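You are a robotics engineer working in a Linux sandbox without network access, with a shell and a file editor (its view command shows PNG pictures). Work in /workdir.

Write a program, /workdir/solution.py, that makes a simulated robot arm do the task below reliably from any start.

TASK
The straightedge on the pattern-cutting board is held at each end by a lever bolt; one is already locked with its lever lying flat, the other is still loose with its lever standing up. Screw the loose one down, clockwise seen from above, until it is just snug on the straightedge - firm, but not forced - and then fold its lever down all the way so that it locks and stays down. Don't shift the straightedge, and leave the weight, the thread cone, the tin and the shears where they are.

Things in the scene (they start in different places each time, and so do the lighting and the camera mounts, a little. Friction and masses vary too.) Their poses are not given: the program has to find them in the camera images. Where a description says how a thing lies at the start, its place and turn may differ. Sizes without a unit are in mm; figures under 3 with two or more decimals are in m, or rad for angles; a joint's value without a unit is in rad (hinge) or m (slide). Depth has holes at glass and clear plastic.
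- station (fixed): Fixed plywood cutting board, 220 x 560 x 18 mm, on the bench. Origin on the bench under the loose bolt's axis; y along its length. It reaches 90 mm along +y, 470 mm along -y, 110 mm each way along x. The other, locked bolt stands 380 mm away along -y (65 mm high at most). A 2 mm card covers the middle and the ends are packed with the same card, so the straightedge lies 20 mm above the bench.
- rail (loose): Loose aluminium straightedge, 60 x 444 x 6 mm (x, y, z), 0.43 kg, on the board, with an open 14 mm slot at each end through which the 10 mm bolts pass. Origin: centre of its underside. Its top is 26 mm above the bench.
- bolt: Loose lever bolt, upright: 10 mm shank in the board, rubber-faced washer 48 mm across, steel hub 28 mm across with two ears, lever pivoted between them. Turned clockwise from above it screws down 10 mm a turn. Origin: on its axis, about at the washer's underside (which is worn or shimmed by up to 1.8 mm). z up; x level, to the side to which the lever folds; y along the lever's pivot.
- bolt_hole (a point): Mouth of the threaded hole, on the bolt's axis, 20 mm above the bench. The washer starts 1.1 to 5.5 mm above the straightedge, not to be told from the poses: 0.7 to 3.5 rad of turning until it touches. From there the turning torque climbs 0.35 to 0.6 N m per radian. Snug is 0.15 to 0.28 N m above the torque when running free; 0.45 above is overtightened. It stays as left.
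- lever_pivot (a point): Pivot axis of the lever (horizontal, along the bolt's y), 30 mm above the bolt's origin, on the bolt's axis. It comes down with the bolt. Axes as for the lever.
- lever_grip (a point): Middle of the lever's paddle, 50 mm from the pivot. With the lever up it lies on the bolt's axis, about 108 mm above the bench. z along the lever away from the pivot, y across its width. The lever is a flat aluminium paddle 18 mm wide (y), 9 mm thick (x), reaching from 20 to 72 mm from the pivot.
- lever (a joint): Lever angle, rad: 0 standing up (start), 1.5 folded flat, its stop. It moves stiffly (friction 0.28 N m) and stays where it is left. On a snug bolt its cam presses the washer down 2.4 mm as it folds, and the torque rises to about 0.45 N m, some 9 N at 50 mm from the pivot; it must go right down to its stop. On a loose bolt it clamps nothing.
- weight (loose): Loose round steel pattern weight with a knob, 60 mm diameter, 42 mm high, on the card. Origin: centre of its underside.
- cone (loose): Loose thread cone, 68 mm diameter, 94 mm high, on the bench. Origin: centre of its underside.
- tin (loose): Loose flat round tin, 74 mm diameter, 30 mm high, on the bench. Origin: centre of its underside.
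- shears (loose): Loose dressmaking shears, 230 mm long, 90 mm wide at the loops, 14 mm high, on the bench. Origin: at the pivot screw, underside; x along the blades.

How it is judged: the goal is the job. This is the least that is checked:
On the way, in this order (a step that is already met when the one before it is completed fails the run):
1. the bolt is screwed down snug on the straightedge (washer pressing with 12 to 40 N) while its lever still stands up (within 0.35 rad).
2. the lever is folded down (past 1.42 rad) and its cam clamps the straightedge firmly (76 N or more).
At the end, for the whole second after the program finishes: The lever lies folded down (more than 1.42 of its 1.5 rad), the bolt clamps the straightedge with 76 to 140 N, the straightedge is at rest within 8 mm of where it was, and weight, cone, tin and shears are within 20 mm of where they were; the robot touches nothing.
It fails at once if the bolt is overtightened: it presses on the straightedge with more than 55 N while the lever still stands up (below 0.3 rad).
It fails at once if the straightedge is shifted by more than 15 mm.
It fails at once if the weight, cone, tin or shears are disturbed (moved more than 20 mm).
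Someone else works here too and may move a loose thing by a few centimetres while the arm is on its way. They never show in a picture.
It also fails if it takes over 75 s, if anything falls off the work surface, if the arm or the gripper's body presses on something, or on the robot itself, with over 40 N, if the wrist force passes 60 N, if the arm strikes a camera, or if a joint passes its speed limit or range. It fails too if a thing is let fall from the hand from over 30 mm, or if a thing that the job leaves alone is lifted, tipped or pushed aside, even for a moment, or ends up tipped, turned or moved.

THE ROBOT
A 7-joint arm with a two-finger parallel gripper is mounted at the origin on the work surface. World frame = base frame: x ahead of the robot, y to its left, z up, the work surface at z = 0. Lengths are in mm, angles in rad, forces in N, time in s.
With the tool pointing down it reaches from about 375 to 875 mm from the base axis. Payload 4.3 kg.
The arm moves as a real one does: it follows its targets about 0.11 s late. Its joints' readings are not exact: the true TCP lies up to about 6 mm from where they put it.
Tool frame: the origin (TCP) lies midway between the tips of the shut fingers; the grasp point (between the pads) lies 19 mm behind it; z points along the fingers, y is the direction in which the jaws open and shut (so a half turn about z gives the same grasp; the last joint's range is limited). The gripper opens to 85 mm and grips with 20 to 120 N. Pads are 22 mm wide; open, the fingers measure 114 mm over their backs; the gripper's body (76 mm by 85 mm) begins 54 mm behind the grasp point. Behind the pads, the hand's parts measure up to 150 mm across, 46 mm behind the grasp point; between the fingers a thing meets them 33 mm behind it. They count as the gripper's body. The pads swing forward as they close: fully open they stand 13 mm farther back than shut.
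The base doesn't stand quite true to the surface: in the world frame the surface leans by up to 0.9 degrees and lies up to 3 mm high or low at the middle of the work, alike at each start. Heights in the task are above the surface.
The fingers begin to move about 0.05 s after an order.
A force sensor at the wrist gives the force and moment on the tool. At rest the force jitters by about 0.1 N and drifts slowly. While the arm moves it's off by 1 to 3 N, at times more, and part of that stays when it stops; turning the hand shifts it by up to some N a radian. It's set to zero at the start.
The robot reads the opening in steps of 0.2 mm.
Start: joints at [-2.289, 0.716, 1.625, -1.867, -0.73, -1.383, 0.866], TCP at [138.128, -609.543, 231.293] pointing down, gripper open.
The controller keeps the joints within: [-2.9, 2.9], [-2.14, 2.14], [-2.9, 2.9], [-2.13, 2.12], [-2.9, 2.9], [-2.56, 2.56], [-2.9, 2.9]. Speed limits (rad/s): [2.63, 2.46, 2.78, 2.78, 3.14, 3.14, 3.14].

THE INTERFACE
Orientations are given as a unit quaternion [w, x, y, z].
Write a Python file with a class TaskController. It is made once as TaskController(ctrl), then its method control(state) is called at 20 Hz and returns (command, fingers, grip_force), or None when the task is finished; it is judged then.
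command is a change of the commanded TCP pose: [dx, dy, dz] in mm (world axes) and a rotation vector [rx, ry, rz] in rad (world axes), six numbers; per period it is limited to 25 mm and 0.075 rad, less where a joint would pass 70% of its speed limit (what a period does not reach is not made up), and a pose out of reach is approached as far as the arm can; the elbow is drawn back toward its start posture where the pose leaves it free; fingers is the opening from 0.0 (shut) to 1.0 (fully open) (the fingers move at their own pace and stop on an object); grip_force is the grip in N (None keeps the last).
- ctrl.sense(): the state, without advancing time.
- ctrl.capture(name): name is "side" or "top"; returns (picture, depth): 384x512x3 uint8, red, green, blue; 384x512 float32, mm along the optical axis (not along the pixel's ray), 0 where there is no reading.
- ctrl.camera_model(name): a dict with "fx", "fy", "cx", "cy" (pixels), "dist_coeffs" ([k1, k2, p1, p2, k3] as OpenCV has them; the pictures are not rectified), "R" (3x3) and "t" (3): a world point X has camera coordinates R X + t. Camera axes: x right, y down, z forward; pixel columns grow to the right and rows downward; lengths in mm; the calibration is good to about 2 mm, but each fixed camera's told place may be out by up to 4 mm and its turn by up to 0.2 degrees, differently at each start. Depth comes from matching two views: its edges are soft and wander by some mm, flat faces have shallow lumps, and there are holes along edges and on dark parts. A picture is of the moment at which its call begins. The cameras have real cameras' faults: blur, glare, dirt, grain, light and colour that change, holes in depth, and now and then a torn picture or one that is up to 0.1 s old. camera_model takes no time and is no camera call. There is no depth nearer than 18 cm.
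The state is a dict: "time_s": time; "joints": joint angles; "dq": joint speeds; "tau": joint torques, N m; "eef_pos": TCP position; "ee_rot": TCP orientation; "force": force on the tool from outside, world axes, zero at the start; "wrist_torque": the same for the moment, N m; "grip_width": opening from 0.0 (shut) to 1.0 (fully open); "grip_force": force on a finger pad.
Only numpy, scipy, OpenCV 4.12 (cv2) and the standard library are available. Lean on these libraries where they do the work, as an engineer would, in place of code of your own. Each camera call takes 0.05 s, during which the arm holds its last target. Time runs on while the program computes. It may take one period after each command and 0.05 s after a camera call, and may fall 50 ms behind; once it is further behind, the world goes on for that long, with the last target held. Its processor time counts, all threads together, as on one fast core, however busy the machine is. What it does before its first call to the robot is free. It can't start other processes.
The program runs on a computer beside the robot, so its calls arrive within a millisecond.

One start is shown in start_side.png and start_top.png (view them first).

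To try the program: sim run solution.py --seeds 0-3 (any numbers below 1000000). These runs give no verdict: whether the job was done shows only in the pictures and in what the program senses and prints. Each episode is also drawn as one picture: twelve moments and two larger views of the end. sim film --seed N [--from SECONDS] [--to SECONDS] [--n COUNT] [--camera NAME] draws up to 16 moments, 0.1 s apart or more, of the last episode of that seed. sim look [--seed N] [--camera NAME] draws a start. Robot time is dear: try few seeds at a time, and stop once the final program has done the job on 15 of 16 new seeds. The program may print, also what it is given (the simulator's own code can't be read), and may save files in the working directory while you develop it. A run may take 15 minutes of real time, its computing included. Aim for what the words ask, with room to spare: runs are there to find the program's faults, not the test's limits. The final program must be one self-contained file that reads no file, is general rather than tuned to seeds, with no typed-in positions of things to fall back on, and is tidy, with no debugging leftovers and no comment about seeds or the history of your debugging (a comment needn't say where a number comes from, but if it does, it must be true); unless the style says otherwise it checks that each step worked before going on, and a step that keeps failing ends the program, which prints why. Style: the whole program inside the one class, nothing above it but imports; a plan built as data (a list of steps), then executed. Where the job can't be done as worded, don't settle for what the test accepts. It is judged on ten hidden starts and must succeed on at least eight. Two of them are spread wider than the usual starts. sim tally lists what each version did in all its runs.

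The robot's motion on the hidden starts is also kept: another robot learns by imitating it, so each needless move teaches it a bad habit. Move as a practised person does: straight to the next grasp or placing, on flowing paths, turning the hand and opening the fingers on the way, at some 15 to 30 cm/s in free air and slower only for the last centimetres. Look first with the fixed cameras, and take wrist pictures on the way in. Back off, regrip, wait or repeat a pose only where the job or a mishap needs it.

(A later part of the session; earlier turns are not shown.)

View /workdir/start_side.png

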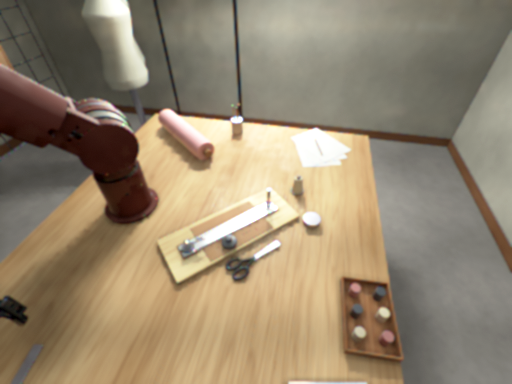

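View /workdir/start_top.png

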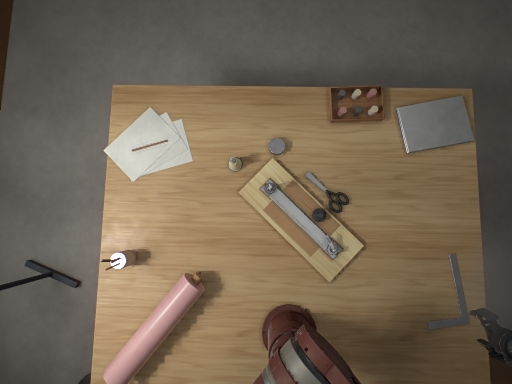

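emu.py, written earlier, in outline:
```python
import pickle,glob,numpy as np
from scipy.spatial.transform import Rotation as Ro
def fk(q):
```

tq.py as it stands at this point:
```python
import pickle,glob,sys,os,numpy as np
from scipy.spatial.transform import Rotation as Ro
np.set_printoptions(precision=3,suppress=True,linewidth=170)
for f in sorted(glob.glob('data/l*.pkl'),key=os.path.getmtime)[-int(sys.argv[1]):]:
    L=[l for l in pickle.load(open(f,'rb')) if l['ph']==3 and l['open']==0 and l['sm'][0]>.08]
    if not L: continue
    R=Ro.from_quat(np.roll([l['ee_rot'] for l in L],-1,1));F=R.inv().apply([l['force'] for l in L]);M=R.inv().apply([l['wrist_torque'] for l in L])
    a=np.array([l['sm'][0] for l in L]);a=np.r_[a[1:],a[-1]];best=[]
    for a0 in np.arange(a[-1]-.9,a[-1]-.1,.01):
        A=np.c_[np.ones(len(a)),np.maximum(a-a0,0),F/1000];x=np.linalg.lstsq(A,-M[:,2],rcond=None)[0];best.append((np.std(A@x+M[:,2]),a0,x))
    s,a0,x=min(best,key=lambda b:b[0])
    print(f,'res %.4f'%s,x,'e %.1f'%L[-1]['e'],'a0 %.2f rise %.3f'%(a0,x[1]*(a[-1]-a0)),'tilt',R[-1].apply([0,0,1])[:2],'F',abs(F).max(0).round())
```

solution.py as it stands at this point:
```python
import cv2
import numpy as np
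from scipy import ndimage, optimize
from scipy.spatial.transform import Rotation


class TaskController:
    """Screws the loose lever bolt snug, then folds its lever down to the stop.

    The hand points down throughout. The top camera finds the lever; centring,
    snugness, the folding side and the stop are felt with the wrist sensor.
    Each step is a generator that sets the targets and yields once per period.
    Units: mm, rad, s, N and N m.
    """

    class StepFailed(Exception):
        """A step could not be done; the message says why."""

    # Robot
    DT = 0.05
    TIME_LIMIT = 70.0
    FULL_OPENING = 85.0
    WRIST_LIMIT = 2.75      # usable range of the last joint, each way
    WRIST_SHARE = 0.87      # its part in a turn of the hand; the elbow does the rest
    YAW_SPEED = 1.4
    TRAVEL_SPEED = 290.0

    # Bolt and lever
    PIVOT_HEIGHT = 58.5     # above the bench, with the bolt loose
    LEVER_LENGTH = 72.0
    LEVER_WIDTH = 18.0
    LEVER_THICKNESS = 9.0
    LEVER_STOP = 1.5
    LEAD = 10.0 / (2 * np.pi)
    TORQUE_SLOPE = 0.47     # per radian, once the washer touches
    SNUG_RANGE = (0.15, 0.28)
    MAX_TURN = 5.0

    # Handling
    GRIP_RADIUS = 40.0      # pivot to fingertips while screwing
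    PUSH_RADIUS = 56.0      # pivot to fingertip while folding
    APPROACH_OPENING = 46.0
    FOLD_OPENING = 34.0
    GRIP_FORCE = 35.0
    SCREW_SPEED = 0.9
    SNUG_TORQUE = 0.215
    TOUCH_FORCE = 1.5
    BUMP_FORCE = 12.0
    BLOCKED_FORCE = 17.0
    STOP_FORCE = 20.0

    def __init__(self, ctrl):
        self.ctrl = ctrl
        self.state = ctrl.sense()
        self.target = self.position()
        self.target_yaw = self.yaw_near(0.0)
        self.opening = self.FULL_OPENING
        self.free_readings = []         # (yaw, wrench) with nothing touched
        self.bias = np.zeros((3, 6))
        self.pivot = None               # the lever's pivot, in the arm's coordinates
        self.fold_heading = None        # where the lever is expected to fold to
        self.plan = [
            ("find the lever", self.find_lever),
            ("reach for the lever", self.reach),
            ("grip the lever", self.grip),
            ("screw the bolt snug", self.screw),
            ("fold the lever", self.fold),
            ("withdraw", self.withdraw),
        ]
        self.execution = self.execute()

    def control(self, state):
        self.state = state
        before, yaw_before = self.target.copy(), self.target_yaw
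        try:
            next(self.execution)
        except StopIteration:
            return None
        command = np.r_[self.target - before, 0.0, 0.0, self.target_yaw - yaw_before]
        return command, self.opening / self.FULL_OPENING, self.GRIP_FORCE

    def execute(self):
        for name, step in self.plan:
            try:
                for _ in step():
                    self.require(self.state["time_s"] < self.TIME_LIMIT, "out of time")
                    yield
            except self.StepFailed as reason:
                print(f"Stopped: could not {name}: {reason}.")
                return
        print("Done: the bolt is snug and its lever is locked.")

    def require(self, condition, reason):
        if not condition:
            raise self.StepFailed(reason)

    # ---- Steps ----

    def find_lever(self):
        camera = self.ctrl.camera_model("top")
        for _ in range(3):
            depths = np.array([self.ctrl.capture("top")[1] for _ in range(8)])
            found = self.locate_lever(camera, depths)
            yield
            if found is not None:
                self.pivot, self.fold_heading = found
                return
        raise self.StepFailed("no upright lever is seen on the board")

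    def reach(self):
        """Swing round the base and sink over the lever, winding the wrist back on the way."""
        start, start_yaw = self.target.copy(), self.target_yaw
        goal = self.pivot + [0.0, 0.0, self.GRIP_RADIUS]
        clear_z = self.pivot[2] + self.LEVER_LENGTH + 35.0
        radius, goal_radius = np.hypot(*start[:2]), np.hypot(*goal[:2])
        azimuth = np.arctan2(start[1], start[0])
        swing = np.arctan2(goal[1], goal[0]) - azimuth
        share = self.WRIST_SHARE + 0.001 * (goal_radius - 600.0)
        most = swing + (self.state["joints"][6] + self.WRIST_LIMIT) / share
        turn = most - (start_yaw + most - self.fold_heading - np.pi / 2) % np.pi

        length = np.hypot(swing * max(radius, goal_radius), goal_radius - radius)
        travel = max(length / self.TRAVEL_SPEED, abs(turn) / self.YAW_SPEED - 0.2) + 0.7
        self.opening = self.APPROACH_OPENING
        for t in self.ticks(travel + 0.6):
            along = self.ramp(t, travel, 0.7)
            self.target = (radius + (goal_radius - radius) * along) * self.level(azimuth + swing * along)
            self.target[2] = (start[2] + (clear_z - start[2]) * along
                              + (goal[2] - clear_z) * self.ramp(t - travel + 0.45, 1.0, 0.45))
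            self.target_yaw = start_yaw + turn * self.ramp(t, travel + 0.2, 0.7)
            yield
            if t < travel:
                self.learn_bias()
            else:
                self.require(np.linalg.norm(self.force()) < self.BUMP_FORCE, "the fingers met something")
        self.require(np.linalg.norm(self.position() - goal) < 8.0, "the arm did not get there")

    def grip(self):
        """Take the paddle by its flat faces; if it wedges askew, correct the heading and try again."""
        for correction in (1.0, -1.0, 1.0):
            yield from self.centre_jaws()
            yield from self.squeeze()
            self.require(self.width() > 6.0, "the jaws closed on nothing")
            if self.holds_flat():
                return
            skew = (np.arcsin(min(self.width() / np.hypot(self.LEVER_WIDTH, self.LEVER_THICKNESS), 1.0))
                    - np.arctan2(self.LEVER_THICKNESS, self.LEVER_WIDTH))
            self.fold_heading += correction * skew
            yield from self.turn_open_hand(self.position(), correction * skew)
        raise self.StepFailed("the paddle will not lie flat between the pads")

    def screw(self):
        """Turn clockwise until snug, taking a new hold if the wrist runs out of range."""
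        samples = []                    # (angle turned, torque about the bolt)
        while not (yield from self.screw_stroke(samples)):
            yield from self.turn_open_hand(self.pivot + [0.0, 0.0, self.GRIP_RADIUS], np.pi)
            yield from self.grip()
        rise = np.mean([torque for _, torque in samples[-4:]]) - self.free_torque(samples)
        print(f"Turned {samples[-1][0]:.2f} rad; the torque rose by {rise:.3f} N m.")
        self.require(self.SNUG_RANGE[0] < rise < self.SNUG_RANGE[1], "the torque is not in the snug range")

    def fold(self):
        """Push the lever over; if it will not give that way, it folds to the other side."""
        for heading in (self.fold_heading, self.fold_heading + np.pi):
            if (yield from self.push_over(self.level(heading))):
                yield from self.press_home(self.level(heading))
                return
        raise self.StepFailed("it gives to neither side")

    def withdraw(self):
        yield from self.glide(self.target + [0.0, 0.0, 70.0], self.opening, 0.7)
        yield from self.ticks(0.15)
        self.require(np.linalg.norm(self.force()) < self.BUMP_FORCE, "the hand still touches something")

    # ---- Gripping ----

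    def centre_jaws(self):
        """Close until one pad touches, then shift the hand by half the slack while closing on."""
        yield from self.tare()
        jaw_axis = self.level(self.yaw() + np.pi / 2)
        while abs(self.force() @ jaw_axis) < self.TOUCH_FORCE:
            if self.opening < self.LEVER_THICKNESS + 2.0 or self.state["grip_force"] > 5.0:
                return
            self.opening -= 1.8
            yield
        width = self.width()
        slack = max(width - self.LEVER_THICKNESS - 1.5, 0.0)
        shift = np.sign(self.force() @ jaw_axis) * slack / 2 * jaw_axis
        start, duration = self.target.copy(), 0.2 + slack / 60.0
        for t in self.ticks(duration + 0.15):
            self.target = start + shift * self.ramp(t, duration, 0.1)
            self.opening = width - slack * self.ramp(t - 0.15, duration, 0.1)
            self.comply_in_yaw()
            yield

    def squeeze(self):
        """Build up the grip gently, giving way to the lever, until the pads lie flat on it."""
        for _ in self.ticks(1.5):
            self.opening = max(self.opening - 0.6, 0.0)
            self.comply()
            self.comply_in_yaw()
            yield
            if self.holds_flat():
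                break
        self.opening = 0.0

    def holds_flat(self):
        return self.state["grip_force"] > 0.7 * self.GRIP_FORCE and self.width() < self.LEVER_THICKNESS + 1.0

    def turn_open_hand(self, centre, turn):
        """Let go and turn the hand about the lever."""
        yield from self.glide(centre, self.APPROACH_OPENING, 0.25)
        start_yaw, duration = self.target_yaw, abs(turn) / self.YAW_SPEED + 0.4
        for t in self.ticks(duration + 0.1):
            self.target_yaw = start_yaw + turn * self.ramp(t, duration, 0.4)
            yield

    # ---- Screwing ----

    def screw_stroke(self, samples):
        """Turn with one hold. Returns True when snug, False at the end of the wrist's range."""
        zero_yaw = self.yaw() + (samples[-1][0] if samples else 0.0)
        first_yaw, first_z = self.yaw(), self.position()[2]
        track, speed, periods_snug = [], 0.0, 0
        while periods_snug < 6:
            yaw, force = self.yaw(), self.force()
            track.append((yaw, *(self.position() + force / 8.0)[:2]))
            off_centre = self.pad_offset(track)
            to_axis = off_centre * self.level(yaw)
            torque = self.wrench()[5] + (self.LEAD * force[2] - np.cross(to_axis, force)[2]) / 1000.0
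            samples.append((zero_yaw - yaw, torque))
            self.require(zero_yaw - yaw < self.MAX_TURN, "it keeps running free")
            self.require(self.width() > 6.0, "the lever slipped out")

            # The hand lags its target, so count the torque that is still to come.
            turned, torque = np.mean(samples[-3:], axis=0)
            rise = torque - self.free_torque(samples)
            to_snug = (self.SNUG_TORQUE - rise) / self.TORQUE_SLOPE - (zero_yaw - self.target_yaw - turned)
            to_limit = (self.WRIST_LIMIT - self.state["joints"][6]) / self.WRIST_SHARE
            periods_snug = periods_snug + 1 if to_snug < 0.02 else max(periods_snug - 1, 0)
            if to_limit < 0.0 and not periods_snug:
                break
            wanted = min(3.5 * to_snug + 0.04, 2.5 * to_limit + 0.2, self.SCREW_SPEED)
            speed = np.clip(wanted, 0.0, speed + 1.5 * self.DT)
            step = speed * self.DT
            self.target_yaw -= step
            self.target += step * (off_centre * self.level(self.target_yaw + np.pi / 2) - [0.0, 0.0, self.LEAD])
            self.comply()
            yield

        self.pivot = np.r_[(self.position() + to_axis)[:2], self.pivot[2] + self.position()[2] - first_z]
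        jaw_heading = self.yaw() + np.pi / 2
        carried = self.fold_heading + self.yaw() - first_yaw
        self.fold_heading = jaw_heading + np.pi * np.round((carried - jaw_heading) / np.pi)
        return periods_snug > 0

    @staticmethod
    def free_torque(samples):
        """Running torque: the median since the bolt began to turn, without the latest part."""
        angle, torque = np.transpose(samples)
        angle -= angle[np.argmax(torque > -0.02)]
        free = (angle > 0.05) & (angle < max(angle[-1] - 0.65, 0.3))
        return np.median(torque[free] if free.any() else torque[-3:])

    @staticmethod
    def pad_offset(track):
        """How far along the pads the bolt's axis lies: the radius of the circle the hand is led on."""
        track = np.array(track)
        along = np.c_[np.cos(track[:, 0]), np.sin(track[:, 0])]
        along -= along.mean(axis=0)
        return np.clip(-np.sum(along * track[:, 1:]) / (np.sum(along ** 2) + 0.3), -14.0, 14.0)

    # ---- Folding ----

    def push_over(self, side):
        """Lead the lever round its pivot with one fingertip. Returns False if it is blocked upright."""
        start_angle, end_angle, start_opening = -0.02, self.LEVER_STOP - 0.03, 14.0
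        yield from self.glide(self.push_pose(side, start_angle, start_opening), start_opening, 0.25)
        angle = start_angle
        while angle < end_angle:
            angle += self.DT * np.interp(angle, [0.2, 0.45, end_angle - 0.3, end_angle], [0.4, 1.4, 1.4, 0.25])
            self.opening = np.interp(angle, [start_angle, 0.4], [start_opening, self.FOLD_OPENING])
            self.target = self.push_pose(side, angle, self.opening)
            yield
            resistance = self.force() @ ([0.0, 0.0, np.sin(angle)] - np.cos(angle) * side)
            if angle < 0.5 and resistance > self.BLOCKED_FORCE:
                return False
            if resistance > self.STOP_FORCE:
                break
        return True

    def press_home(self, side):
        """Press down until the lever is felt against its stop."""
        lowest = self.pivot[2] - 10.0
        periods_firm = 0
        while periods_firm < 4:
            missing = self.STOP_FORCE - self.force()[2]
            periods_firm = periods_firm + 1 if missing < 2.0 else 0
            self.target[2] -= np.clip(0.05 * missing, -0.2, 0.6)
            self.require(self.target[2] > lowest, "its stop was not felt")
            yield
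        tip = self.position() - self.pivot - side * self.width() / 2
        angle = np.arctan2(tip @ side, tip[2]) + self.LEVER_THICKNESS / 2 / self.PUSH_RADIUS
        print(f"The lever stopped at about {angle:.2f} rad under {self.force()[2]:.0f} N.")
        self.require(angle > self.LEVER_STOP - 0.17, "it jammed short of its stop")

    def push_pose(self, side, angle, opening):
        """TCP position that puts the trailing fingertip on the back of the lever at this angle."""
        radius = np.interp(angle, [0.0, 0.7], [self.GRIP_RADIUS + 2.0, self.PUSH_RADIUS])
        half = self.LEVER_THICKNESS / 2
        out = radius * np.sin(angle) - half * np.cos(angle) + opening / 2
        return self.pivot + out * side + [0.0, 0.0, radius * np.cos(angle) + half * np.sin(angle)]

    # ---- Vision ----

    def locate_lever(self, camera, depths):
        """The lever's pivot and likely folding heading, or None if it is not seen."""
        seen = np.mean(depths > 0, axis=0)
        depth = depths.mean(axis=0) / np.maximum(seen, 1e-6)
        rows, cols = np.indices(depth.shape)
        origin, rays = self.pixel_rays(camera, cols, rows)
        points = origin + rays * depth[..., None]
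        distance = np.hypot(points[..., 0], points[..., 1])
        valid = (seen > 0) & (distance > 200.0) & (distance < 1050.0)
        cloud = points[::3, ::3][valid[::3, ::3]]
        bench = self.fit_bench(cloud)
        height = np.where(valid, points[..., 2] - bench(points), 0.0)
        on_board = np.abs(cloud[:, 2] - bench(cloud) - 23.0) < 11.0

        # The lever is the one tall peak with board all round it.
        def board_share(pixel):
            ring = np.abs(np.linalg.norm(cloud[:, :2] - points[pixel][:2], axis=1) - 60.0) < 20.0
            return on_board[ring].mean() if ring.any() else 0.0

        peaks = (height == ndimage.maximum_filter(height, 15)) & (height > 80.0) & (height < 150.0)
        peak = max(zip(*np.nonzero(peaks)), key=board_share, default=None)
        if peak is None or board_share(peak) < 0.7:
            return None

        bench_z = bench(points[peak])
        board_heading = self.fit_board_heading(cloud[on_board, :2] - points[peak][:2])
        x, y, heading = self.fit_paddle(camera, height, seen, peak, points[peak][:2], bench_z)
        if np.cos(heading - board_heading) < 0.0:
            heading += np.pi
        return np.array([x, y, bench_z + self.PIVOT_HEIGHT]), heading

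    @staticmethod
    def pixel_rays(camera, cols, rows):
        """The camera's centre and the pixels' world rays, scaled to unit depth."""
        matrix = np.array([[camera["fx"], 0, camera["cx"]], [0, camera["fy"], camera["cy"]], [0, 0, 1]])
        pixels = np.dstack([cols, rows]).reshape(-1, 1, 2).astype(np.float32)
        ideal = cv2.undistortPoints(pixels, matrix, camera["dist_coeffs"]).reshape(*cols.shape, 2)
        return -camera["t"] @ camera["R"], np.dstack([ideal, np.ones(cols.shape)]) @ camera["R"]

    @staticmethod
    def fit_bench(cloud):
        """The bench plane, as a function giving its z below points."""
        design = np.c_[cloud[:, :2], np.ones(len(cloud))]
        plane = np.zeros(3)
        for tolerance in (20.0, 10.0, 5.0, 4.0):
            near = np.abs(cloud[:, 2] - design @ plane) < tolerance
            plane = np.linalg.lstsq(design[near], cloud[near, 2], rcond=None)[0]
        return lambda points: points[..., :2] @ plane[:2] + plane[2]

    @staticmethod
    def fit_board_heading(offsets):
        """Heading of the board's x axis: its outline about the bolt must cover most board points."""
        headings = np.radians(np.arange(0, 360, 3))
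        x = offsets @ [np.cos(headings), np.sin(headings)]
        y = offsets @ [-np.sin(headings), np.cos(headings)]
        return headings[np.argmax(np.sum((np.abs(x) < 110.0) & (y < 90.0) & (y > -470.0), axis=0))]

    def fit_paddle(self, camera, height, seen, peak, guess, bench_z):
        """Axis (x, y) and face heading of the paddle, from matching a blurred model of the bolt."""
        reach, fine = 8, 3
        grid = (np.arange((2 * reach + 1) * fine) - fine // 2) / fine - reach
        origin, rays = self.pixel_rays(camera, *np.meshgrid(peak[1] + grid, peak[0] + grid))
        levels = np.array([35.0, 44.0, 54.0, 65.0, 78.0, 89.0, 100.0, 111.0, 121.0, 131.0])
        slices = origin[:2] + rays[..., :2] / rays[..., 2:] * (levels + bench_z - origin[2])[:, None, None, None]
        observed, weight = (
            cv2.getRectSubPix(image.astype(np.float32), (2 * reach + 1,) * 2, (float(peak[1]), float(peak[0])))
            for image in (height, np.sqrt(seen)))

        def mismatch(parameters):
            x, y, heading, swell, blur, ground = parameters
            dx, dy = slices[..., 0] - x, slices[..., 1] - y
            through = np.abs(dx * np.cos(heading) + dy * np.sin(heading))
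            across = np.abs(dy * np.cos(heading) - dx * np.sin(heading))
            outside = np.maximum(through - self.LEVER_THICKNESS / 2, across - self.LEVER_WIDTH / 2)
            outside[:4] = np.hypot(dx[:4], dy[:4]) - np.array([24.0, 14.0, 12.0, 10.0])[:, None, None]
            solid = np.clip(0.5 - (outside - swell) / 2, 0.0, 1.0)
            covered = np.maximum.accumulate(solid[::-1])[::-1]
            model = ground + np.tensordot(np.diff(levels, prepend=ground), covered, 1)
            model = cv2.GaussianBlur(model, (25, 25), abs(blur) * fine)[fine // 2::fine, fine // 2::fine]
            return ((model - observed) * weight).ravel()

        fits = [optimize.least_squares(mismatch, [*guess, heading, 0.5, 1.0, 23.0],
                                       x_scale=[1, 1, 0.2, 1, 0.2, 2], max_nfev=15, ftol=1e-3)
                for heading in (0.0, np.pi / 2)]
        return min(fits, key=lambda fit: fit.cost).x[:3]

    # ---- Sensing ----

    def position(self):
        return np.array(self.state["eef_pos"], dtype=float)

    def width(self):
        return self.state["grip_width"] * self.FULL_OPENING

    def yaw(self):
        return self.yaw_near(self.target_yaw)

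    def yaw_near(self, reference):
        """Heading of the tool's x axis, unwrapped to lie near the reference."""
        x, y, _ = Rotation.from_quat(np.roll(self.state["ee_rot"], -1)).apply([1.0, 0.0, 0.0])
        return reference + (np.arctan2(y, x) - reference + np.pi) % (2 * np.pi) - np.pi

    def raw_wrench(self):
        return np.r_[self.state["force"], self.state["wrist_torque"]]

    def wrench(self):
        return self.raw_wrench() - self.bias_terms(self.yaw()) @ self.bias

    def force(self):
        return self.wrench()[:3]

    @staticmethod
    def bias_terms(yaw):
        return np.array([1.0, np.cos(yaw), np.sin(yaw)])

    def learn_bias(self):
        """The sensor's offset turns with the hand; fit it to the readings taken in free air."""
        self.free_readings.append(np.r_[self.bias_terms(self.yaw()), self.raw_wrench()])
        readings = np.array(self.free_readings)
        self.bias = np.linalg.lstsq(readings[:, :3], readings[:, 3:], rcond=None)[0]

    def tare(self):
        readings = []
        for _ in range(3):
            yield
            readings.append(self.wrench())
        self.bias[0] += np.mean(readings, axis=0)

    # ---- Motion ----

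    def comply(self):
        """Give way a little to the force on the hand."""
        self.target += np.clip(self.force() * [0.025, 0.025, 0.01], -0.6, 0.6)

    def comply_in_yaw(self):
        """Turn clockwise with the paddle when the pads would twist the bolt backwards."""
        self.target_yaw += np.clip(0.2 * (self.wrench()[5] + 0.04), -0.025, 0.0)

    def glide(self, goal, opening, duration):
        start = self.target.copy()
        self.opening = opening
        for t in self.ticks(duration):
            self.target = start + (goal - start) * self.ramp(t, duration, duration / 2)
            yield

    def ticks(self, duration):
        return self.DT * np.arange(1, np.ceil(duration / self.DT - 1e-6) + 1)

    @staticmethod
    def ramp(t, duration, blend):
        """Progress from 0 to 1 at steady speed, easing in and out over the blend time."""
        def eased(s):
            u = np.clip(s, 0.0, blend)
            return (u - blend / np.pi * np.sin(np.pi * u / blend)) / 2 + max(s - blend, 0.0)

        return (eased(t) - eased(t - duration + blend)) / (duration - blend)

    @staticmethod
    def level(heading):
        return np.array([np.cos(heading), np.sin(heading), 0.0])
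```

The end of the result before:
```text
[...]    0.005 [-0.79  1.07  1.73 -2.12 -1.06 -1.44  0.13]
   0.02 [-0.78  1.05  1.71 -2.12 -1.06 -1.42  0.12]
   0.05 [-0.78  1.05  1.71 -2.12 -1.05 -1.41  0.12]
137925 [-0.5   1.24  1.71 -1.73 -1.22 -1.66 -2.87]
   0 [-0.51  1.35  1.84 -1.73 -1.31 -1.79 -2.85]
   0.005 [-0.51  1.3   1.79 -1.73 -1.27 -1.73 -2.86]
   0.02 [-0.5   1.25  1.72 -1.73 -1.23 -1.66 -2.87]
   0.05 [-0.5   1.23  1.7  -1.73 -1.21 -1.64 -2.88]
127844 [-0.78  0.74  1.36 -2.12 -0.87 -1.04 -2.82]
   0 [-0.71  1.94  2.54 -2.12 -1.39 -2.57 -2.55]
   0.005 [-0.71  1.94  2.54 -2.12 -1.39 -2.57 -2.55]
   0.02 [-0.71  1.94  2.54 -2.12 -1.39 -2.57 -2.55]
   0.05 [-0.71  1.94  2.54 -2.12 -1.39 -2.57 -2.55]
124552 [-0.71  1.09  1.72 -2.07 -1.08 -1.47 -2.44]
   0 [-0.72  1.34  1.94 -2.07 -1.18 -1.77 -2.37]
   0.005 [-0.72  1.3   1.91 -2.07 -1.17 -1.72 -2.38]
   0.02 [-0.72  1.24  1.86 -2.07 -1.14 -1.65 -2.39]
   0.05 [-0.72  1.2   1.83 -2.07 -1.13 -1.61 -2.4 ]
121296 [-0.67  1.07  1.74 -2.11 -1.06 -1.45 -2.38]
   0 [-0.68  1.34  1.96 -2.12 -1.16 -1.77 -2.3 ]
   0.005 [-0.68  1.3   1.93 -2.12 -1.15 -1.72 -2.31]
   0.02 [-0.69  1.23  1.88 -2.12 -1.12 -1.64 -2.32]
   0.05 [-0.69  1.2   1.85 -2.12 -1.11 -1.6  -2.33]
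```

```bash
cd /workdir; cat > emu2.py <<'E'
from emu import *
lo=np.array([-2.9,-2.14,-2.9,-2.125,-2.9,-2.56,-2.9])
def step(q,p,y,k,w,N=30):
    Rt=np.array([[np.cos(y),np.sin(y),0],[np.sin(y),-np.cos(y),0],[0,0,-1]])
    for it in range(N):
        pp,R,J=fk(q);e=np.r_[p/1000-pp,Ro.from_matrix(Rt@R.T).as_rotvec()]
        if it and abs(e).max()<5e-5:break
        Ji=np.linalg.pinv(J);d=Ji@e+(it==0)*k*(np.eye(7)-Ji@J)@(w*(q0-q))
        if q[3]<=lo[3] and d[3]<0:
            J[:,3]=0;d=J.T@np.linalg.solve(J@J.T+1e-4*np.eye(6),e)
        q=np.clip(q+d,lo,-lo)
    return q
if __name__=='__main__':
  Ls=[[l for l in pickle.load(open(f'data/l{f}.pkl','rb')) if l['ph']==1][:n] for f,n in (('116820',999),('137925',999),('127844',999),('124552',999),('121296',999),('91599',80),('135680',70),('104348',76))]
  for w in ([0,1,1,1,1,1,0],[1,1,1,1,1,1,0],[0,0,1,0,0,0,0],[0,1,1,1,1,1,1],[1]*7):
    for k in (.02,.05,.1,.2):
        E=[]
        for L in Ls:
            q=q0
            for l in L[:-2]:q=step(q,l['p'],l['yaw'],k,np.array(w))
            E.append(abs(q-L[-1]['joints']).max())
        print(w,k,np.array(E))
E
python3 emu2.py
```

```text
[0, 1, 1, 1, 1, 1, 0] 0.02 [0.03 0.11 0.   0.   0.01 0.01 0.01 0.02]
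[0, 1, 1, 1, 1, 1, 0] 0.05 [0.04 0.12 0.   0.15 0.14 0.13 0.01 0.02]
[0, 1, 1, 1, 1, 1, 0] 0.1 [0.07 0.13 0.   0.22 0.2  0.21 0.01 0.02]
[0, 1, 1, 1, 1, 1, 0] 0.2 [0.08 0.14 0.   0.24 0.23 0.26 0.01 0.02]
[1, 1, 1, 1, 1, 1, 0] 0.02 [0.08 0.1  0.   0.02 0.03 0.01 0.01 0.02]
[1, 1, 1, 1, 1, 1, 0] 0.05 [0.05 0.11 0.   0.08 0.07 0.11 0.01 0.02]
[1, 1, 1, 1, 1, 1, 0] 0.1 [0.05 0.12 0.   0.11 0.1  0.16 0.01 0.02]
[1, 1, 1, 1, 1, 1, 0] 0.2 [0.06 0.12 0.   0.11 0.1  0.19 0.01 0.02]
[0, 0, 1, 0, 0, 0, 0] 0.02 [0.11 0.07 1.52 0.2  0.22 0.14 0.01 0.02]
[0, 0, 1, 0, 0, 0, 0] 0.05 [0.06 0.   0.   0.09 0.1  0.05 0.01 0.02]
[0, 0, 1, 0, 0, 0, 0] 0.1 [0.02 0.06 0.   0.02 0.02 0.07 0.01 0.02]
[0, 0, 1, 0, 0, 0, 0] 0.2 [0.01 0.09 0.   0.11 0.12 0.18 0.01 0.02]
[0, 1, 1, 1, 1, 1, 1] 0.02 [0.1  0.01 1.52 0.2  0.22 0.18 0.01 0.02]
[0, 1, 1, 1, 1, 1, 1] 0.05 [0.07 0.04 1.52 0.15 0.17 0.16 0.01 0.02]
[0, 1, 1, 1, 1, 1, 1] 0.1 [0.05 0.05 1.52 0.12 0.14 0.15 0.01 0.02]
[0, 1, 1, 1, 1, 1, 1] 0.2 [0.05 0.06 1.52 0.1  0.12 0.14 0.01 0.02]
[1, 1, 1, 1, 1, 1, 1] 0.02 [0.13 0.01 1.52 0.18 0.2  0.16 0.01 0.02]
[1, 1, 1, 1, 1, 1, 1] 0.05 [0.12 0.02 1.52 0.14 0.16 0.13 0.01 0.02]
[1, 1, 1, 1, 1, 1, 1] 0.1 [0.12 0.02 0.   0.12 0.14 0.11 0.01 0.02]
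[1, 1, 1, 1, 1, 1, 1] 0.2 [0.12 0.02 0.   0.12 0.14 0.11 0.01 0.02]
```

```bash
cd /workdir; cat > emu3.py <<'E'
from emu2 import *
import sys
from solution import TaskController as T
from multiprocessing import Pool
lim=np.array([2.63,2.46,2.78,2.78,3.14,3.14,3.14])
def run(a):
    r,D,dip,k,w=a;w=np.array(w);sw=1.58;turn=D+sw;travel=max(np.hypot(sw*max(625,r),r-625)/290,turn/1.4-.2)+.7
    q=q0;Q=[q]
    for t in np.arange(.05,travel+2,.05):
        u=T.ramp(t,travel,.7);p=(625+(r-625)*u-dip*4*u*(1-u))*T.level(-1.348+sw*u);p[2]=231+(166-231)*u-67*T.ramp(t-travel+.45,1,.45)
        y=-1.348+turn*T.ramp(t,travel+.2,.7);q=step(q,p,y,k,w);Q.append(q)
    qa=q;m=0
    for tt in (1.1,2.2,3):
        q=qa
        for u in np.linspace(0,1,int(tt*22)):q=step(q,p,y-min(tt,(2.75-qa[6])/.9)*u,k,w)
        yy=y-min(tt,(2.75-qa[6])/.9)
        for u in np.linspace(0,1.57,35):q=step(q,p-73*np.sin(u)*T.level(.23)-[0,0,45*(1-np.cos(u))],yy,k,w);m=max(m,q[1])
    Q=np.array(Q);return '%5.2f/%.2f/%.2f/%.2f'%(Q[:,6].min(),Q[:,1].max(),m,(abs(np.diff(Q,axis=0))/lim*20).max())
with Pool(4) as P:
 for dip in (0,60):
  for k,w in ((.05,[0,0,1,0,0,0,0]),(.02,[1]*7)):
    print('dip',dip,w)
    for r in (420,450,480,510,540,560,575,590,610,640,700,780,840):
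        print(r,*P.map(run,[(r,D,dip,k,w) for D in (1,2.5,3,3.4,3.7)]))
E
OMP_NUM_THREADS=1 python3 emu3.py
```

```text
dip 0 [0, 0, 1, 0, 0, 0, 0]
420 -0.93/0.72/0.71/0.61 -2.43/0.78/0.71/0.94 -2.90/0.80/0.71/0.93 -2.90/0.82/0.71/0.92 -2.90/0.84/0.71/0.95
450 -0.77/0.72/0.64/0.64 -2.27/0.80/0.64/0.70 -2.77/0.83/0.64/0.94 -2.90/0.85/0.64/1.10 -2.90/0.86/0.64/1.02
480 -0.61/0.73/0.60/0.54 -2.11/0.83/0.60/0.79 -2.61/0.86/0.60/0.79 -2.90/0.88/0.60/0.79 -2.90/0.90/0.60/0.87
510 -0.46/0.76/0.57/0.44 -1.96/0.87/0.57/0.61 -2.46/0.90/0.57/0.84 -2.86/0.92/0.57/1.00 -2.90/0.94/0.57/0.77
540 -0.29/0.80/0.55/0.42 -1.79/0.92/0.55/0.56 -2.29/0.95/0.55/0.75 -2.69/0.98/0.55/0.97 -2.90/1.00/0.55/0.95
560 -0.15/0.84/0.61/0.34 -1.65/0.96/0.61/0.66 -2.15/1.00/0.61/0.68 -2.55/1.03/0.61/0.69 -2.85/1.05/0.61/0.83
575 -0.02/0.90/0.69/0.49 -1.52/1.02/0.69/0.62 -2.02/1.06/0.69/0.81 -2.42/1.09/0.69/1.05 -2.72/1.10/0.69/0.98
590  0.10/0.99/0.86/0.17 -1.36/1.09/0.92/0.24 -1.85/1.13/0.93/0.28 -2.24/1.15/0.95/0.32 -2.54/1.17/0.96/0.33
610  0.07/1.02/0.90/0.18 -1.39/1.12/0.95/0.24 -1.88/1.15/0.97/0.28 -2.28/1.17/0.98/0.32 -2.57/1.18/0.99/0.33
640  0.03/1.07/0.96/0.18 -1.44/1.15/1.01/0.24 -1.93/1.17/1.02/0.28 -2.33/1.19/1.03/0.32 -2.62/1.20/1.04/0.33
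700 -0.07/1.14/1.09/0.17 -1.54/1.20/1.12/0.23 -2.04/1.21/1.12/0.27 -2.44/1.23/1.13/0.30 -2.74/1.24/1.13/0.32
780 -0.23/1.23/1.22/0.17 -1.72/1.26/1.23/0.22 -2.22/1.27/1.23/0.25 -2.61/1.27/1.24/0.28 -2.90/1.33/1.28/0.30
840 -0.40/1.29/1.30/0.17 -1.90/1.30/1.30/0.22 -2.40/1.30/1.30/0.26 -2.80/1.30/1.31/0.28 -2.90/1.34/1.33/0.30
dip 0 [1, 1, 1, 1, 1, 1, 1]
420 -0.93/0.73/0.71/0.62 -2.43/0.82/0.71/0.94 -2.90/0.84/0.71/0.93 -2.90/0.87/0.71/0.93 -2.90/0.89/0.71/1.34
450 -0.77/0.75/0.64/0.66 -2.27/0.85/0.64/1.08 -2.77/0.87/0.64/1.10 -2.90/0.90/0.64/1.10 -2.90/0.92/0.64/1.02
480 -0.61/0.77/0.60/0.54 -2.11/0.88/0.60/0.79 -2.61/0.91/0.60/0.86 -2.90/0.94/0.60/1.08 -2.90/0.96/0.60/0.96
510 -0.46/0.80/0.57/0.61 -1.96/0.92/0.57/0.99 -2.46/0.96/0.57/0.99 -2.86/0.99/0.57/0.99 -2.90/1.01/0.57/1.19
540 -0.29/0.85/0.55/0.51 -1.79/0.98/0.55/0.98 -2.29/1.02/0.55/0.98 -2.69/1.05/0.55/0.98 -2.90/1.08/0.55/1.36
560 -0.15/0.90/0.61/0.45 -1.65/1.04/0.61/0.69 -2.15/1.08/0.61/0.95 -2.55/1.11/0.61/1.20 -2.43/2.04/2.14/1.53
575 -0.02/0.96/0.74/0.62 -1.52/1.11/0.74/1.19 -2.02/1.14/0.74/1.45 -2.14/1.93/2.14/1.93 -2.44/1.93/2.14/1.54
590  0.13/1.05/0.93/0.17 -1.33/1.18/1.04/0.24 -1.83/1.21/1.06/0.28 -2.23/1.24/1.08/0.37 -2.53/1.26/1.09/0.39
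610  0.09/1.07/0.95/0.18 -1.36/1.18/1.06/0.24 -1.86/1.22/1.09/0.28 -2.25/1.24/1.11/0.32 -2.55/1.26/1.12/0.33
640  0.04/1.09/0.98/0.18 -1.42/1.19/1.08/0.24 -1.91/1.22/1.10/0.28 -2.31/1.24/1.12/0.32 -2.61/1.26/1.13/0.33
700 -0.06/1.14/1.06/0.17 -1.54/1.21/1.15/0.23 -2.04/1.23/1.17/0.27 -2.43/1.25/1.19/0.30 -2.73/1.25/1.20/0.32
780 -0.23/1.20/1.14/0.17 -1.72/1.24/1.20/0.22 -2.22/1.25/1.21/0.26 -2.62/1.26/1.22/0.28 -2.90/1.31/1.24/0.31
840 -0.41/1.25/1.21/0.17 -1.90/1.27/1.24/0.22 -2.40/1.27/1.25/0.26 -2.80/1.28/1.26/0.28 -2.90/1.34/1.27/0.30
dip 60 [0, 0, 1, 0, 0, 0, 0]
420 -0.93/0.72/0.71/0.74 -2.43/0.72/0.71/1.15 -2.90/0.72/0.71/1.16 -2.90/0.72/0.71/1.16 -2.90/0.74/0.71/1.13
450 -0.77/0.72/0.64/0.69 -2.27/0.72/0.64/1.03 -2.77/0.72/0.64/1.17 -2.90/0.74/0.64/1.16 -2.90/0.75/0.64/0.88
480 -0.61/0.72/0.60/0.77 -2.11/0.72/0.60/0.76 -2.61/0.73/0.60/0.82 -2.90/0.75/0.60/0.95 -2.90/0.76/0.60/1.03
510 -0.46/0.72/0.57/0.63 -1.96/0.73/0.57/0.84 -2.46/0.75/0.57/1.01 -2.86/0.76/0.57/1.02 -2.90/0.78/0.57/0.86
540 -0.29/0.72/0.55/0.57 -1.79/0.75/0.55/0.64 -2.29/0.77/0.55/0.69 -2.69/0.79/0.55/0.84 -2.90/0.80/0.55/0.97
560 -0.15/0.72/0.61/0.43 -1.65/0.76/0.61/0.60 -2.15/0.78/0.61/0.61 -2.55/0.80/0.61/0.74 -2.85/0.82/0.61/0.80
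575 -0.02/0.76/0.69/0.41 -1.52/0.78/0.69/0.56 -2.02/0.80/0.69/0.56 -2.42/0.82/0.69/0.66 -2.72/0.83/0.69/0.64
590  0.02/0.91/0.81/0.33 -1.44/0.94/0.83/0.44 -1.93/0.95/0.84/0.53 -2.32/0.96/0.84/0.66 -2.62/0.97/0.85/0.62
610  0.06/1.00/0.89/0.21 -1.40/1.07/0.93/0.28 -1.90/1.09/0.94/0.36 -2.29/1.10/0.95/0.40 -2.59/1.11/0.95/0.44
640  0.02/1.05/0.95/0.21 -1.44/1.13/0.99/0.26 -1.94/1.15/1.01/0.30 -2.33/1.18/1.02/0.34 -2.63/1.19/1.03/0.36
700 -0.07/1.13/1.09/0.20 -1.55/1.18/1.11/0.25 -2.04/1.20/1.12/0.29 -2.44/1.22/1.12/0.32 -2.74/1.23/1.13/0.35
780 -0.23/1.23/1.21/0.20 -1.72/1.25/1.23/0.25 -2.22/1.26/1.23/0.28 -2.62/1.27/1.23/0.31 -2.90/1.33/1.28/0.33
840 -0.40/1.29/1.29/0.21 -1.90/1.30/1.30/0.26 -2.40/1.30/1.30/0.29 -2.80/1.30/1.30/0.32 -2.90/1.34/1.33/0.34
dip 60 [1, 1, 1, 1, 1, 1, 1]
420 -0.93/0.72/0.71/0.89 -2.43/0.72/0.71/1.16 -2.90/0.73/0.71/1.16 -2.90/0.75/0.71/1.16 -2.90/0.76/0.71/1.35
450 -0.77/0.72/0.64/0.74 -2.27/0.73/0.64/1.17 -2.77/0.75/0.64/1.17 -2.90/0.76/0.64/1.17 -2.90/0.78/0.64/1.11
480 -0.61/0.72/0.60/0.76 -2.11/0.74/0.60/0.88 -2.61/0.76/0.60/1.05 -2.90/0.78/0.60/1.19 -2.90/0.79/0.60/1.03
510 -0.46/0.72/0.57/0.64 -1.96/0.76/0.57/1.02 -2.46/0.78/0.57/1.02 -2.86/0.80/0.57/1.02 -2.90/0.81/0.57/0.86
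540 -0.29/0.72/0.55/0.65 -1.79/0.78/0.55/0.78 -2.29/0.81/0.55/1.00 -2.69/0.82/0.55/1.10 -2.90/0.83/0.55/0.98
560 -0.15/0.72/0.61/0.60 -1.65/0.80/0.61/0.68 -2.15/0.83/0.61/0.91 -2.55/0.84/0.61/1.00 -2.85/0.86/0.61/0.98
575 -0.02/0.81/0.74/0.45 -1.52/0.88/0.74/0.63 -2.02/0.90/0.74/0.86 -2.42/0.92/0.74/0.90 -2.72/0.93/0.74/0.96
590  0.08/1.02/0.92/0.34 -1.37/1.12/1.03/0.66 -1.85/1.15/1.06/0.66 -2.24/1.15/1.08/0.65 -2.53/1.16/1.09/0.75
610  0.09/1.06/0.95/0.21 -1.37/1.16/1.05/0.33 -1.86/1.19/1.08/0.41 -2.25/1.21/1.10/0.45 -2.55/1.23/1.12/0.50
640  0.04/1.09/0.98/0.21 -1.42/1.19/1.08/0.26 -1.91/1.22/1.10/0.31 -2.31/1.24/1.12/0.34 -2.61/1.26/1.13/0.36
700 -0.06/1.14/1.06/0.20 -1.54/1.21/1.15/0.25 -2.04/1.23/1.17/0.30 -2.43/1.25/1.19/0.33 -2.73/1.26/1.20/0.35
780 -0.24/1.20/1.14/0.20 -1.72/1.24/1.20/0.25 -2.22/1.25/1.21/0.29 -2.62/1.26/1.22/0.32 -2.90/1.31/1.24/0.34
840 -0.41/1.25/1.21/0.21 -1.90/1.27/1.24/0.26 -2.40/1.28/1.25/0.29 -2.80/1.28/1.26/0.32 -2.90/1.34/1.27/0.34
```

```bash
cd /workdir; cat > ed.py <<'E'
s=open('solution.py').read()
def rep(a,b):
    global s
    assert s.count(a)==1,a
    s=s.replace(a,b)
def between(a,b,t):
    global s
    s=s[:s.index(a)]+t+s[s.index(b):]
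rep('''    WRIST_LIMIT = 2.75      # usable range of the last joint, each way
    WRIST_SHARE = 0.87      # its part in a turn of the hand; the elbow does the rest
''','''    WRIST_LIMIT = 2.8       # usable range of the last joint
    # At each distance from the base: how far the hand can turn anticlockwise from radial.
    WIND_BACK = ([400.0, 590.0, 700.0, 850.0], [2.72, 3.82, 3.72, 3.33])
''')
rep("STOP_FORCE = 20.0","STOP_FORCE = 18.0")
rep("SNUG_TORQUE = 0.215","SNUG_TORQUE = 0.21")
between("    def reach(self):","    def grip(self):",'''    def reach(self):
        """Curve past the base and sink over the lever, winding the wrist back on the way."""
        start, start_yaw = self.target.copy(), self.target_yaw
        goal = self.pivot + [0.0, 0.0, self.GRIP_RADIUS]
        clear_z = self.pivot[2] + self.LEVER_LENGTH + 35.0
        radius, goal_radius = np.hypot(*start[:2]), np.hypot(*goal[:2])
        azimuth, goal_azimuth = np.arctan2(start[1], start[0]), np.arctan2(goal[1], goal[0])
        swing = goal_azimuth - azimuth
        most = goal_azimuth + np.interp(goal_radius, *self.WIND_BACK)
        turn = most - (most - self.fold_heading - np.pi / 2) % np.pi - start_yaw
        # Cutting inside the arc shortens the way and keeps the elbow high.
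        cut = np.clip(goal_radius - 490.0, 0.0, 60.0)

        length = np.hypot(swing * max(radius, goal_radius), goal_radius - radius)
        travel = max(length / self.TRAVEL_SPEED, abs(turn) / self.YAW_SPEED - 0.2) + 0.7
        self.opening = self.APPROACH_OPENING
        for t in self.ticks(travel + 0.7):
            along = self.ramp(t, travel, 0.7)
            distance = radius + (goal_radius - radius) * along - 4 * cut * along * (1 - along)
            self.target = distance * self.level(azimuth + swing * along)
            self.target[2] = (start[2] + (clear_z - start[2]) * along
                              + (goal[2] - clear_z) * self.ramp(t - travel + 0.45, 1.0, 0.45))
            self.target_yaw = start_yaw + turn * self.ramp(t, travel + 0.2, 0.7)
            yield
            if t < travel:
                self.learn_bias()
            else:
                self.require(np.linalg.norm(self.force()) < self.BUMP_FORCE, "the fingers met something")

        # Motion that a joint's speed limit cuts off is lost; make up for any shortfall.
        if np.linalg.norm((self.position() - goal)[:2]) > 4.0:
            self.sync_targets()
            yield from self.turn_open_hand(goal, start_yaw + turn - self.target_yaw)
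        self.require(np.linalg.norm(self.position() - goal) < 8.0, "the arm did not get there")

''')
rep('''        self.target = self.position()
        self.target_yaw = self.yaw_near(0.0)
''','''        self.target_yaw = 0.0
        self.sync_targets()
''')
rep('''        before, yaw_before = self.target.copy(), self.target_yaw
''','')
rep('''        command = np.r_[self.target - before, 0.0, 0.0, self.target_yaw - yaw_before]
''','''        pose = np.r_[self.target, 0.0, 0.0, self.target_yaw]
        command, self.commanded = pose - self.commanded, pose
''')
rep('''        return self.yaw_near(self.target_yaw)

    def yaw_near(self, reference):
        """Heading of the tool's x axis, unwrapped to lie near the reference."""
        x, y, _ = Rotation.from_quat(np.roll(self.state["ee_rot"], -1)).apply([1.0, 0.0, 0.0])
        return reference + (np.arctan2(y, x) - reference + np.pi) % (2 * np.pi) - np.pi
''','''        """Heading of the tool's x axis, unwrapped to lie near its target."""
        x, y, _ = self.tool_axes()[:, 0]
        return self.target_yaw + (np.arctan2(y, x) - self.target_yaw + np.pi) % (2 * np.pi) - np.pi

    def tool_axes(self):
        return Rotation.from_quat(np.roll(self.state["ee_rot"], -1)).as_matrix()
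''')
rep('''    def comply(self):''','''    def sync_targets(self):
        """Take the pose the arm rests in as the one last commanded."""
        self.target, self.target_yaw = self.position(), self.yaw()
        self.commanded = np.r_[self.target, 0.0, 0.0, self.target_yaw]

    def comply(self):''')
between("    def screw(self):","    def fold(self):",'''    def screw(self):
        """Turn clockwise until snug, taking a new hold if the wrist runs out of range."""
        while True:
            rise = yield from self.screw_stroke()
            if rise > self.SNUG_TORQUE - 0.03:
                break
            yield from self.turn_open_hand(self.pivot + [0.0, 0.0, self.GRIP_RADIUS], np.pi)
            yield from self.grip()
        print(f"Turned {self.turned:.2f} rad; the torque rose by {rise:.3f} N m.")
        self.require(rise < self.SNUG_LIMIT, "it ended up tighter than snug")

''')
rep("SNUG_RANGE = (0.15, 0.28)","SNUG_LIMIT = 0.28")
rep('''        self.plan = [''','''        self.turned = 0.0               # how far the bolt has been screwed down
        self.torque_log = []            # (angle turned, torque, force along the tool's axes)
        self.plan = [''')
between("    def screw_stroke(","    @staticmethod\n    def pad_offset",'''    def screw_stroke(self):
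        """Turn with one hold, until snug or the end of the wrist's range. Returns the torque's rise."""
        first_yaw, first_z = self.yaw(), self.position()[2]
        zero_yaw = first_yaw + self.turned
        track, speed, periods_still = [], 0.0, 0
        while periods_still < 3:
            yaw, force = self.yaw(), self.force()
            self.turned = zero_yaw - yaw
            track.append((yaw, *(self.position() + force / self.SIDE_STIFFNESS)[:2]))
            off_centre = self.pad_offset(track)
            push, moment = self.wrench().reshape(2, 3) @ self.tool_axes()
            torque = (off_centre * push[1] - self.LEAD * push[2]) / 1000.0 - moment[2]
            if first_yaw - yaw > 0.07 and torque > -0.04 and speed > 0.0:
                self.torque_log.append((self.turned, torque, *push))
            self.require(self.turned < self.MAX_TURN, "it keeps running free")
            self.require(6.0 < self.width() < 13.0, "the lever slipped in the jaws")

            touch_angle, slope = self.fit_torque_ramp()
            to_snug = touch_angle + self.SNUG_TORQUE / slope - (zero_yaw - self.target_yaw)
            to_go = min(to_snug, self.WRIST_LIMIT - self.state["joints"][6] - (yaw - self.target_yaw))
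            if to_go < 0.02:
                speed, periods_still = 0.0, periods_still + 1
            else:
                speed = min(self.SCREW_SPEED, 0.25 + 2.2 * to_go, speed + 1.5 * self.DT)
            step = speed * self.DT
            self.target_yaw -= step
            self.target += step * (off_centre * self.level(self.target_yaw + np.pi / 2) - [0.0, 0.0, self.LEAD])
            self.comply()
            yield

        axis = self.position() + off_centre * self.level(self.yaw())
        self.pivot = axis + [0.0, 0.0, self.pivot[2] - first_z]
        jaw_heading = self.yaw() + np.pi / 2
        carried = self.fold_heading + self.yaw() - first_yaw
        self.fold_heading = jaw_heading + np.pi * np.round((carried - jaw_heading) / np.pi)
        return slope * (self.turned - touch_angle)

    def fit_torque_ramp(self):
        """The angle at which the washer touched, and the torque's slope from there on.

        The torque is modelled as level and then climbing, plus small shares of the force on
        the hand. Until it climbs, the touch comes out at about the present angle.
        """
        if len(self.torque_log) < 5:
            return self.turned, self.TORQUE_SLOPE
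        log = np.array(self.torque_log)
        expected = np.array([0.04, self.TORQUE_SLOPE, 0.0, 0.0, 0.0])
        trust = self.TORQUE_NOISE / np.array([0.04, 0.06, 0.001, 0.003, 0.0004])
        values = np.r_[log[:, 1], trust * expected]
        fits = []
        for touch_angle in self.turned - np.arange(0.0, min(self.turned, 0.9), 0.015):
            design = np.c_[np.ones(len(log)), np.maximum(log[:, 0] - touch_angle, 0.0), log[:, 2:]]
            solution, error = np.linalg.lstsq(np.r_[design, np.diag(trust)], values, rcond=None)[:2]
            fits.append((error[0], touch_angle, max(solution[1], 0.25)))
        return min(fits)[1:]

''')
rep("    YAW_SPEED =","    SIDE_STIFFNESS = 8.0    # N per mm, with the lever gripped\n    TORQUE_NOISE = 0.01\n    YAW_SPEED =")
rep("np.sum(along ** 2) + 0.3)","np.sum(along ** 2) + 0.15)")
open('solution.py','w').write(s)
t=open('tail.txt').read()
t=t[:t.index("    def screw_stroke")]+'''    def screw_stroke(s):
        s.samples=s.torque_log
        r=yield from super().screw_stroke()
        print(' stroke e %.1f touch %.2f slope %.2f'%(s.e,*s.fit_torque_ramp()));return r
    def turn_open_hand(s,c,t):
        print(' OPEN TURN',s.ph,(c-s.position()).round(1),round(t,2),round(s.width(),1));yield from super().turn_open_hand(c,t)
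'''+t[t.index("    def push_over"):]
t=t.replace("s.samples[-1] if","s.samples[-1][:2] if").replace("if i in(0,3):print(' step',i,'pivot',s.pivot.round(1),","if i==0:s.p0=s.pivot.copy()\n                if i==3:print(' true-seen',(s.pivot-s.p0).round(1),")
open('tail.txt','w').write(t)
E
python3 ed.py; cat solution.py tail.txt > dev.py; sim run dev.py --seeds 0,2,4,8,9,3 | grep -v -E "drawn|printed"; python3 tq.py 6
```

```text
seed 0: ran (21.6 s)
  peaks (forces smoothed over 0.04 s; joint_speed as a share of its limit): {'wrist_N': 39.16, 'joint_speed': 0.4}
     r 590 D 1.02 q7 0.01 [-0.71  0.84  1.48 -2.1  -0.94 -1.17  0.01]
     grip w 8.8 dyaw -0.02 t 6.8
     stroke e 2.6 touch 3.16 slope 0.47
     OPEN TURN 3 [-1.  -2.4 -0.8] 3.14 8.5
     stroke e 0.7 touch 3.27 slope 0.51
    Turned 3.64 rad; the torque rose by 0.192 N m.
     true-seen [-6.4  2.5 -6.8] head 2.25 q7 0.48
    The lever stopped at about 1.49 rad under 28 N.
    Done: the bolt is snug and its lever is locked.
     log 116820
seed 2: ran (15.9 s)
  peaks (forces smoothed over 0.04 s; joint_speed as a share of its limit): {'wrist_N': 36.31, 'joint_speed': 0.34}
     r 541 D 0.92 q7 -0.21 [-0.31  0.53  0.93 -2.12 -0.61 -0.79 -0.21]
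     grip w 8.3 dyaw -0.07 t 7.0
     stroke e -2.8 touch 1.80 slope 0.47
    Turned 2.24 rad; the torque rose by 0.204 N m.
     true-seen [-12.4   1.5  -3.7] head -2.66 q7 1.69
    The lever stopped at about 1.60 rad under 26 N.
    Done: the bolt is snug and its lever is locked.
     log 103653
seed 4: ran (15.52 s, 0.07 s of it while the program computed)
  peaks (forces smoothed over 0.04 s; joint_speed as a share of its limit): {'wrist_N': 43.52, 'joint_speed': 0.33}
     r 504 D 0.86 q7 -0.34 [-0.12  0.47  0.59 -2.13 -0.42 -0.66 -0.34]
     grip w 8.8 dyaw -0.01 t 7.1
     stroke e 6.1 touch 1.95 slope 0.48
    Turned 2.37 rad; the torque rose by 0.201 N m.
     true-seen [-3.6  6.1 -3.9] head 3.42 q7 1.65
    The lever stopped at about 1.54 rad under 28 N.
    Done: the bolt is snug and its lever is locked.
     log 125239
seed 8: ran (16.1 s)
  peaks (forces smoothed over 0.04 s; joint_speed as a share of its limit): {'wrist_N': 33.93, 'joint_speed': 0.27}
     r 570 D 1.01 q7 -0.10 [-0.38  0.67  1.27 -2.12 -0.81 -0.97 -0.1 ]
     grip w 8.3 dyaw 0.00 t 7.5
     stroke e 2.7 touch 1.75 slope 0.51
    Turned 2.14 rad; the torque rose by 0.200 N m.
     true-seen [-4.9  1.8 -3.5] head -2.28 q7 1.69
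    The lever stopped at about 1.57 rad under 26 N.
    Done: the bolt is snug and its lever is locked.
     log 91599
seed 9: ran (15.7 s)
  peaks (forces smoothed over 0.04 s; joint_speed as a share of its limit): {'wrist_N': 49.19, 'joint_speed': 0.45}
     r 471 D 1.20 q7 -0.84 [-0.07  0.44  0.34 -2.13 -0.25 -0.62 -0.84]
     grip w 8.3 dyaw -0.00 t 6.7
     stroke e -1.2 touch 2.11 slope 0.58
    Turned 2.45 rad; the torque rose by 0.201 N m.
     true-seen [-9.4  1.2 -4. ] head 3.54 q7 1.13
    The lever stopped at about 1.63 rad under 28 N.
    Done: the bolt is snug and its lever is locked.
     log 135680
seed 3: ran (14.5 s)
  peaks (forces smoothed over 0.04 s; joint_speed as a share of its limit): {'wrist_N': 46.09, 'joint_speed': 0.3}
     r 575 D 0.66 q7 0.28 [-0.75  0.71  1.29 -2.11 -0.84 -0.99  0.28]
     grip w 8.5 dyaw 0.00 t 6.6
     stroke e 4.7 touch 1.60 slope 0.48
    Turned 2.02 rad; the torque rose by 0.203 N m.
     true-seen [-1.4  7.6 -3.5] head -2.87 q7 1.98
    The lever stopped at about 1.47 rad under 29 N.
    Done: the bolt is snug and its lever is locked.
     log 127844
6 run
data/l125239.pkl res 0.0084 [ 0.027  0.481 -0.265 -7.021  1.794] e 6.1 a0 1.94 rise 0.192 tilt [ 0.007 -0.001] F [ 7. 12. 44.]
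data/l91599.pkl res 0.0072 [ 0.026  0.539  1.778 -2.968  1.275] e 2.7 a0 1.75 rise 0.194 tilt [-0.005 -0.004] F [ 6.  8. 30.]
data/l103653.pkl res 0.0068 [0.032 0.497 1.197 0.165 1.428] e -2.8 a0 1.81 rise 0.199 tilt [0.002 0.001] F [ 4.  3. 37.]
data/l116820.pkl res 0.0097 [ 0.036  0.469  0.849 -1.093  2.101] e 0.7 a0 3.26 rise 0.169 tilt [-0.003 -0.005] F [10. 10. 20.]
data/l127844.pkl res 0.0068 [ 0.027  0.484 -0.417 -3.743  1.1  ] e 4.7 a0 1.61 rise 0.184 tilt [-0.009  0.   ] F [ 9.  7. 20.]
data/l135680.pkl res 0.0056 [0.036 0.643 1.818 1.371 1.276] e -1.2 a0 2.13 rise 0.187 tilt [0.011 0.002] F [ 7.  6. 44.]
```

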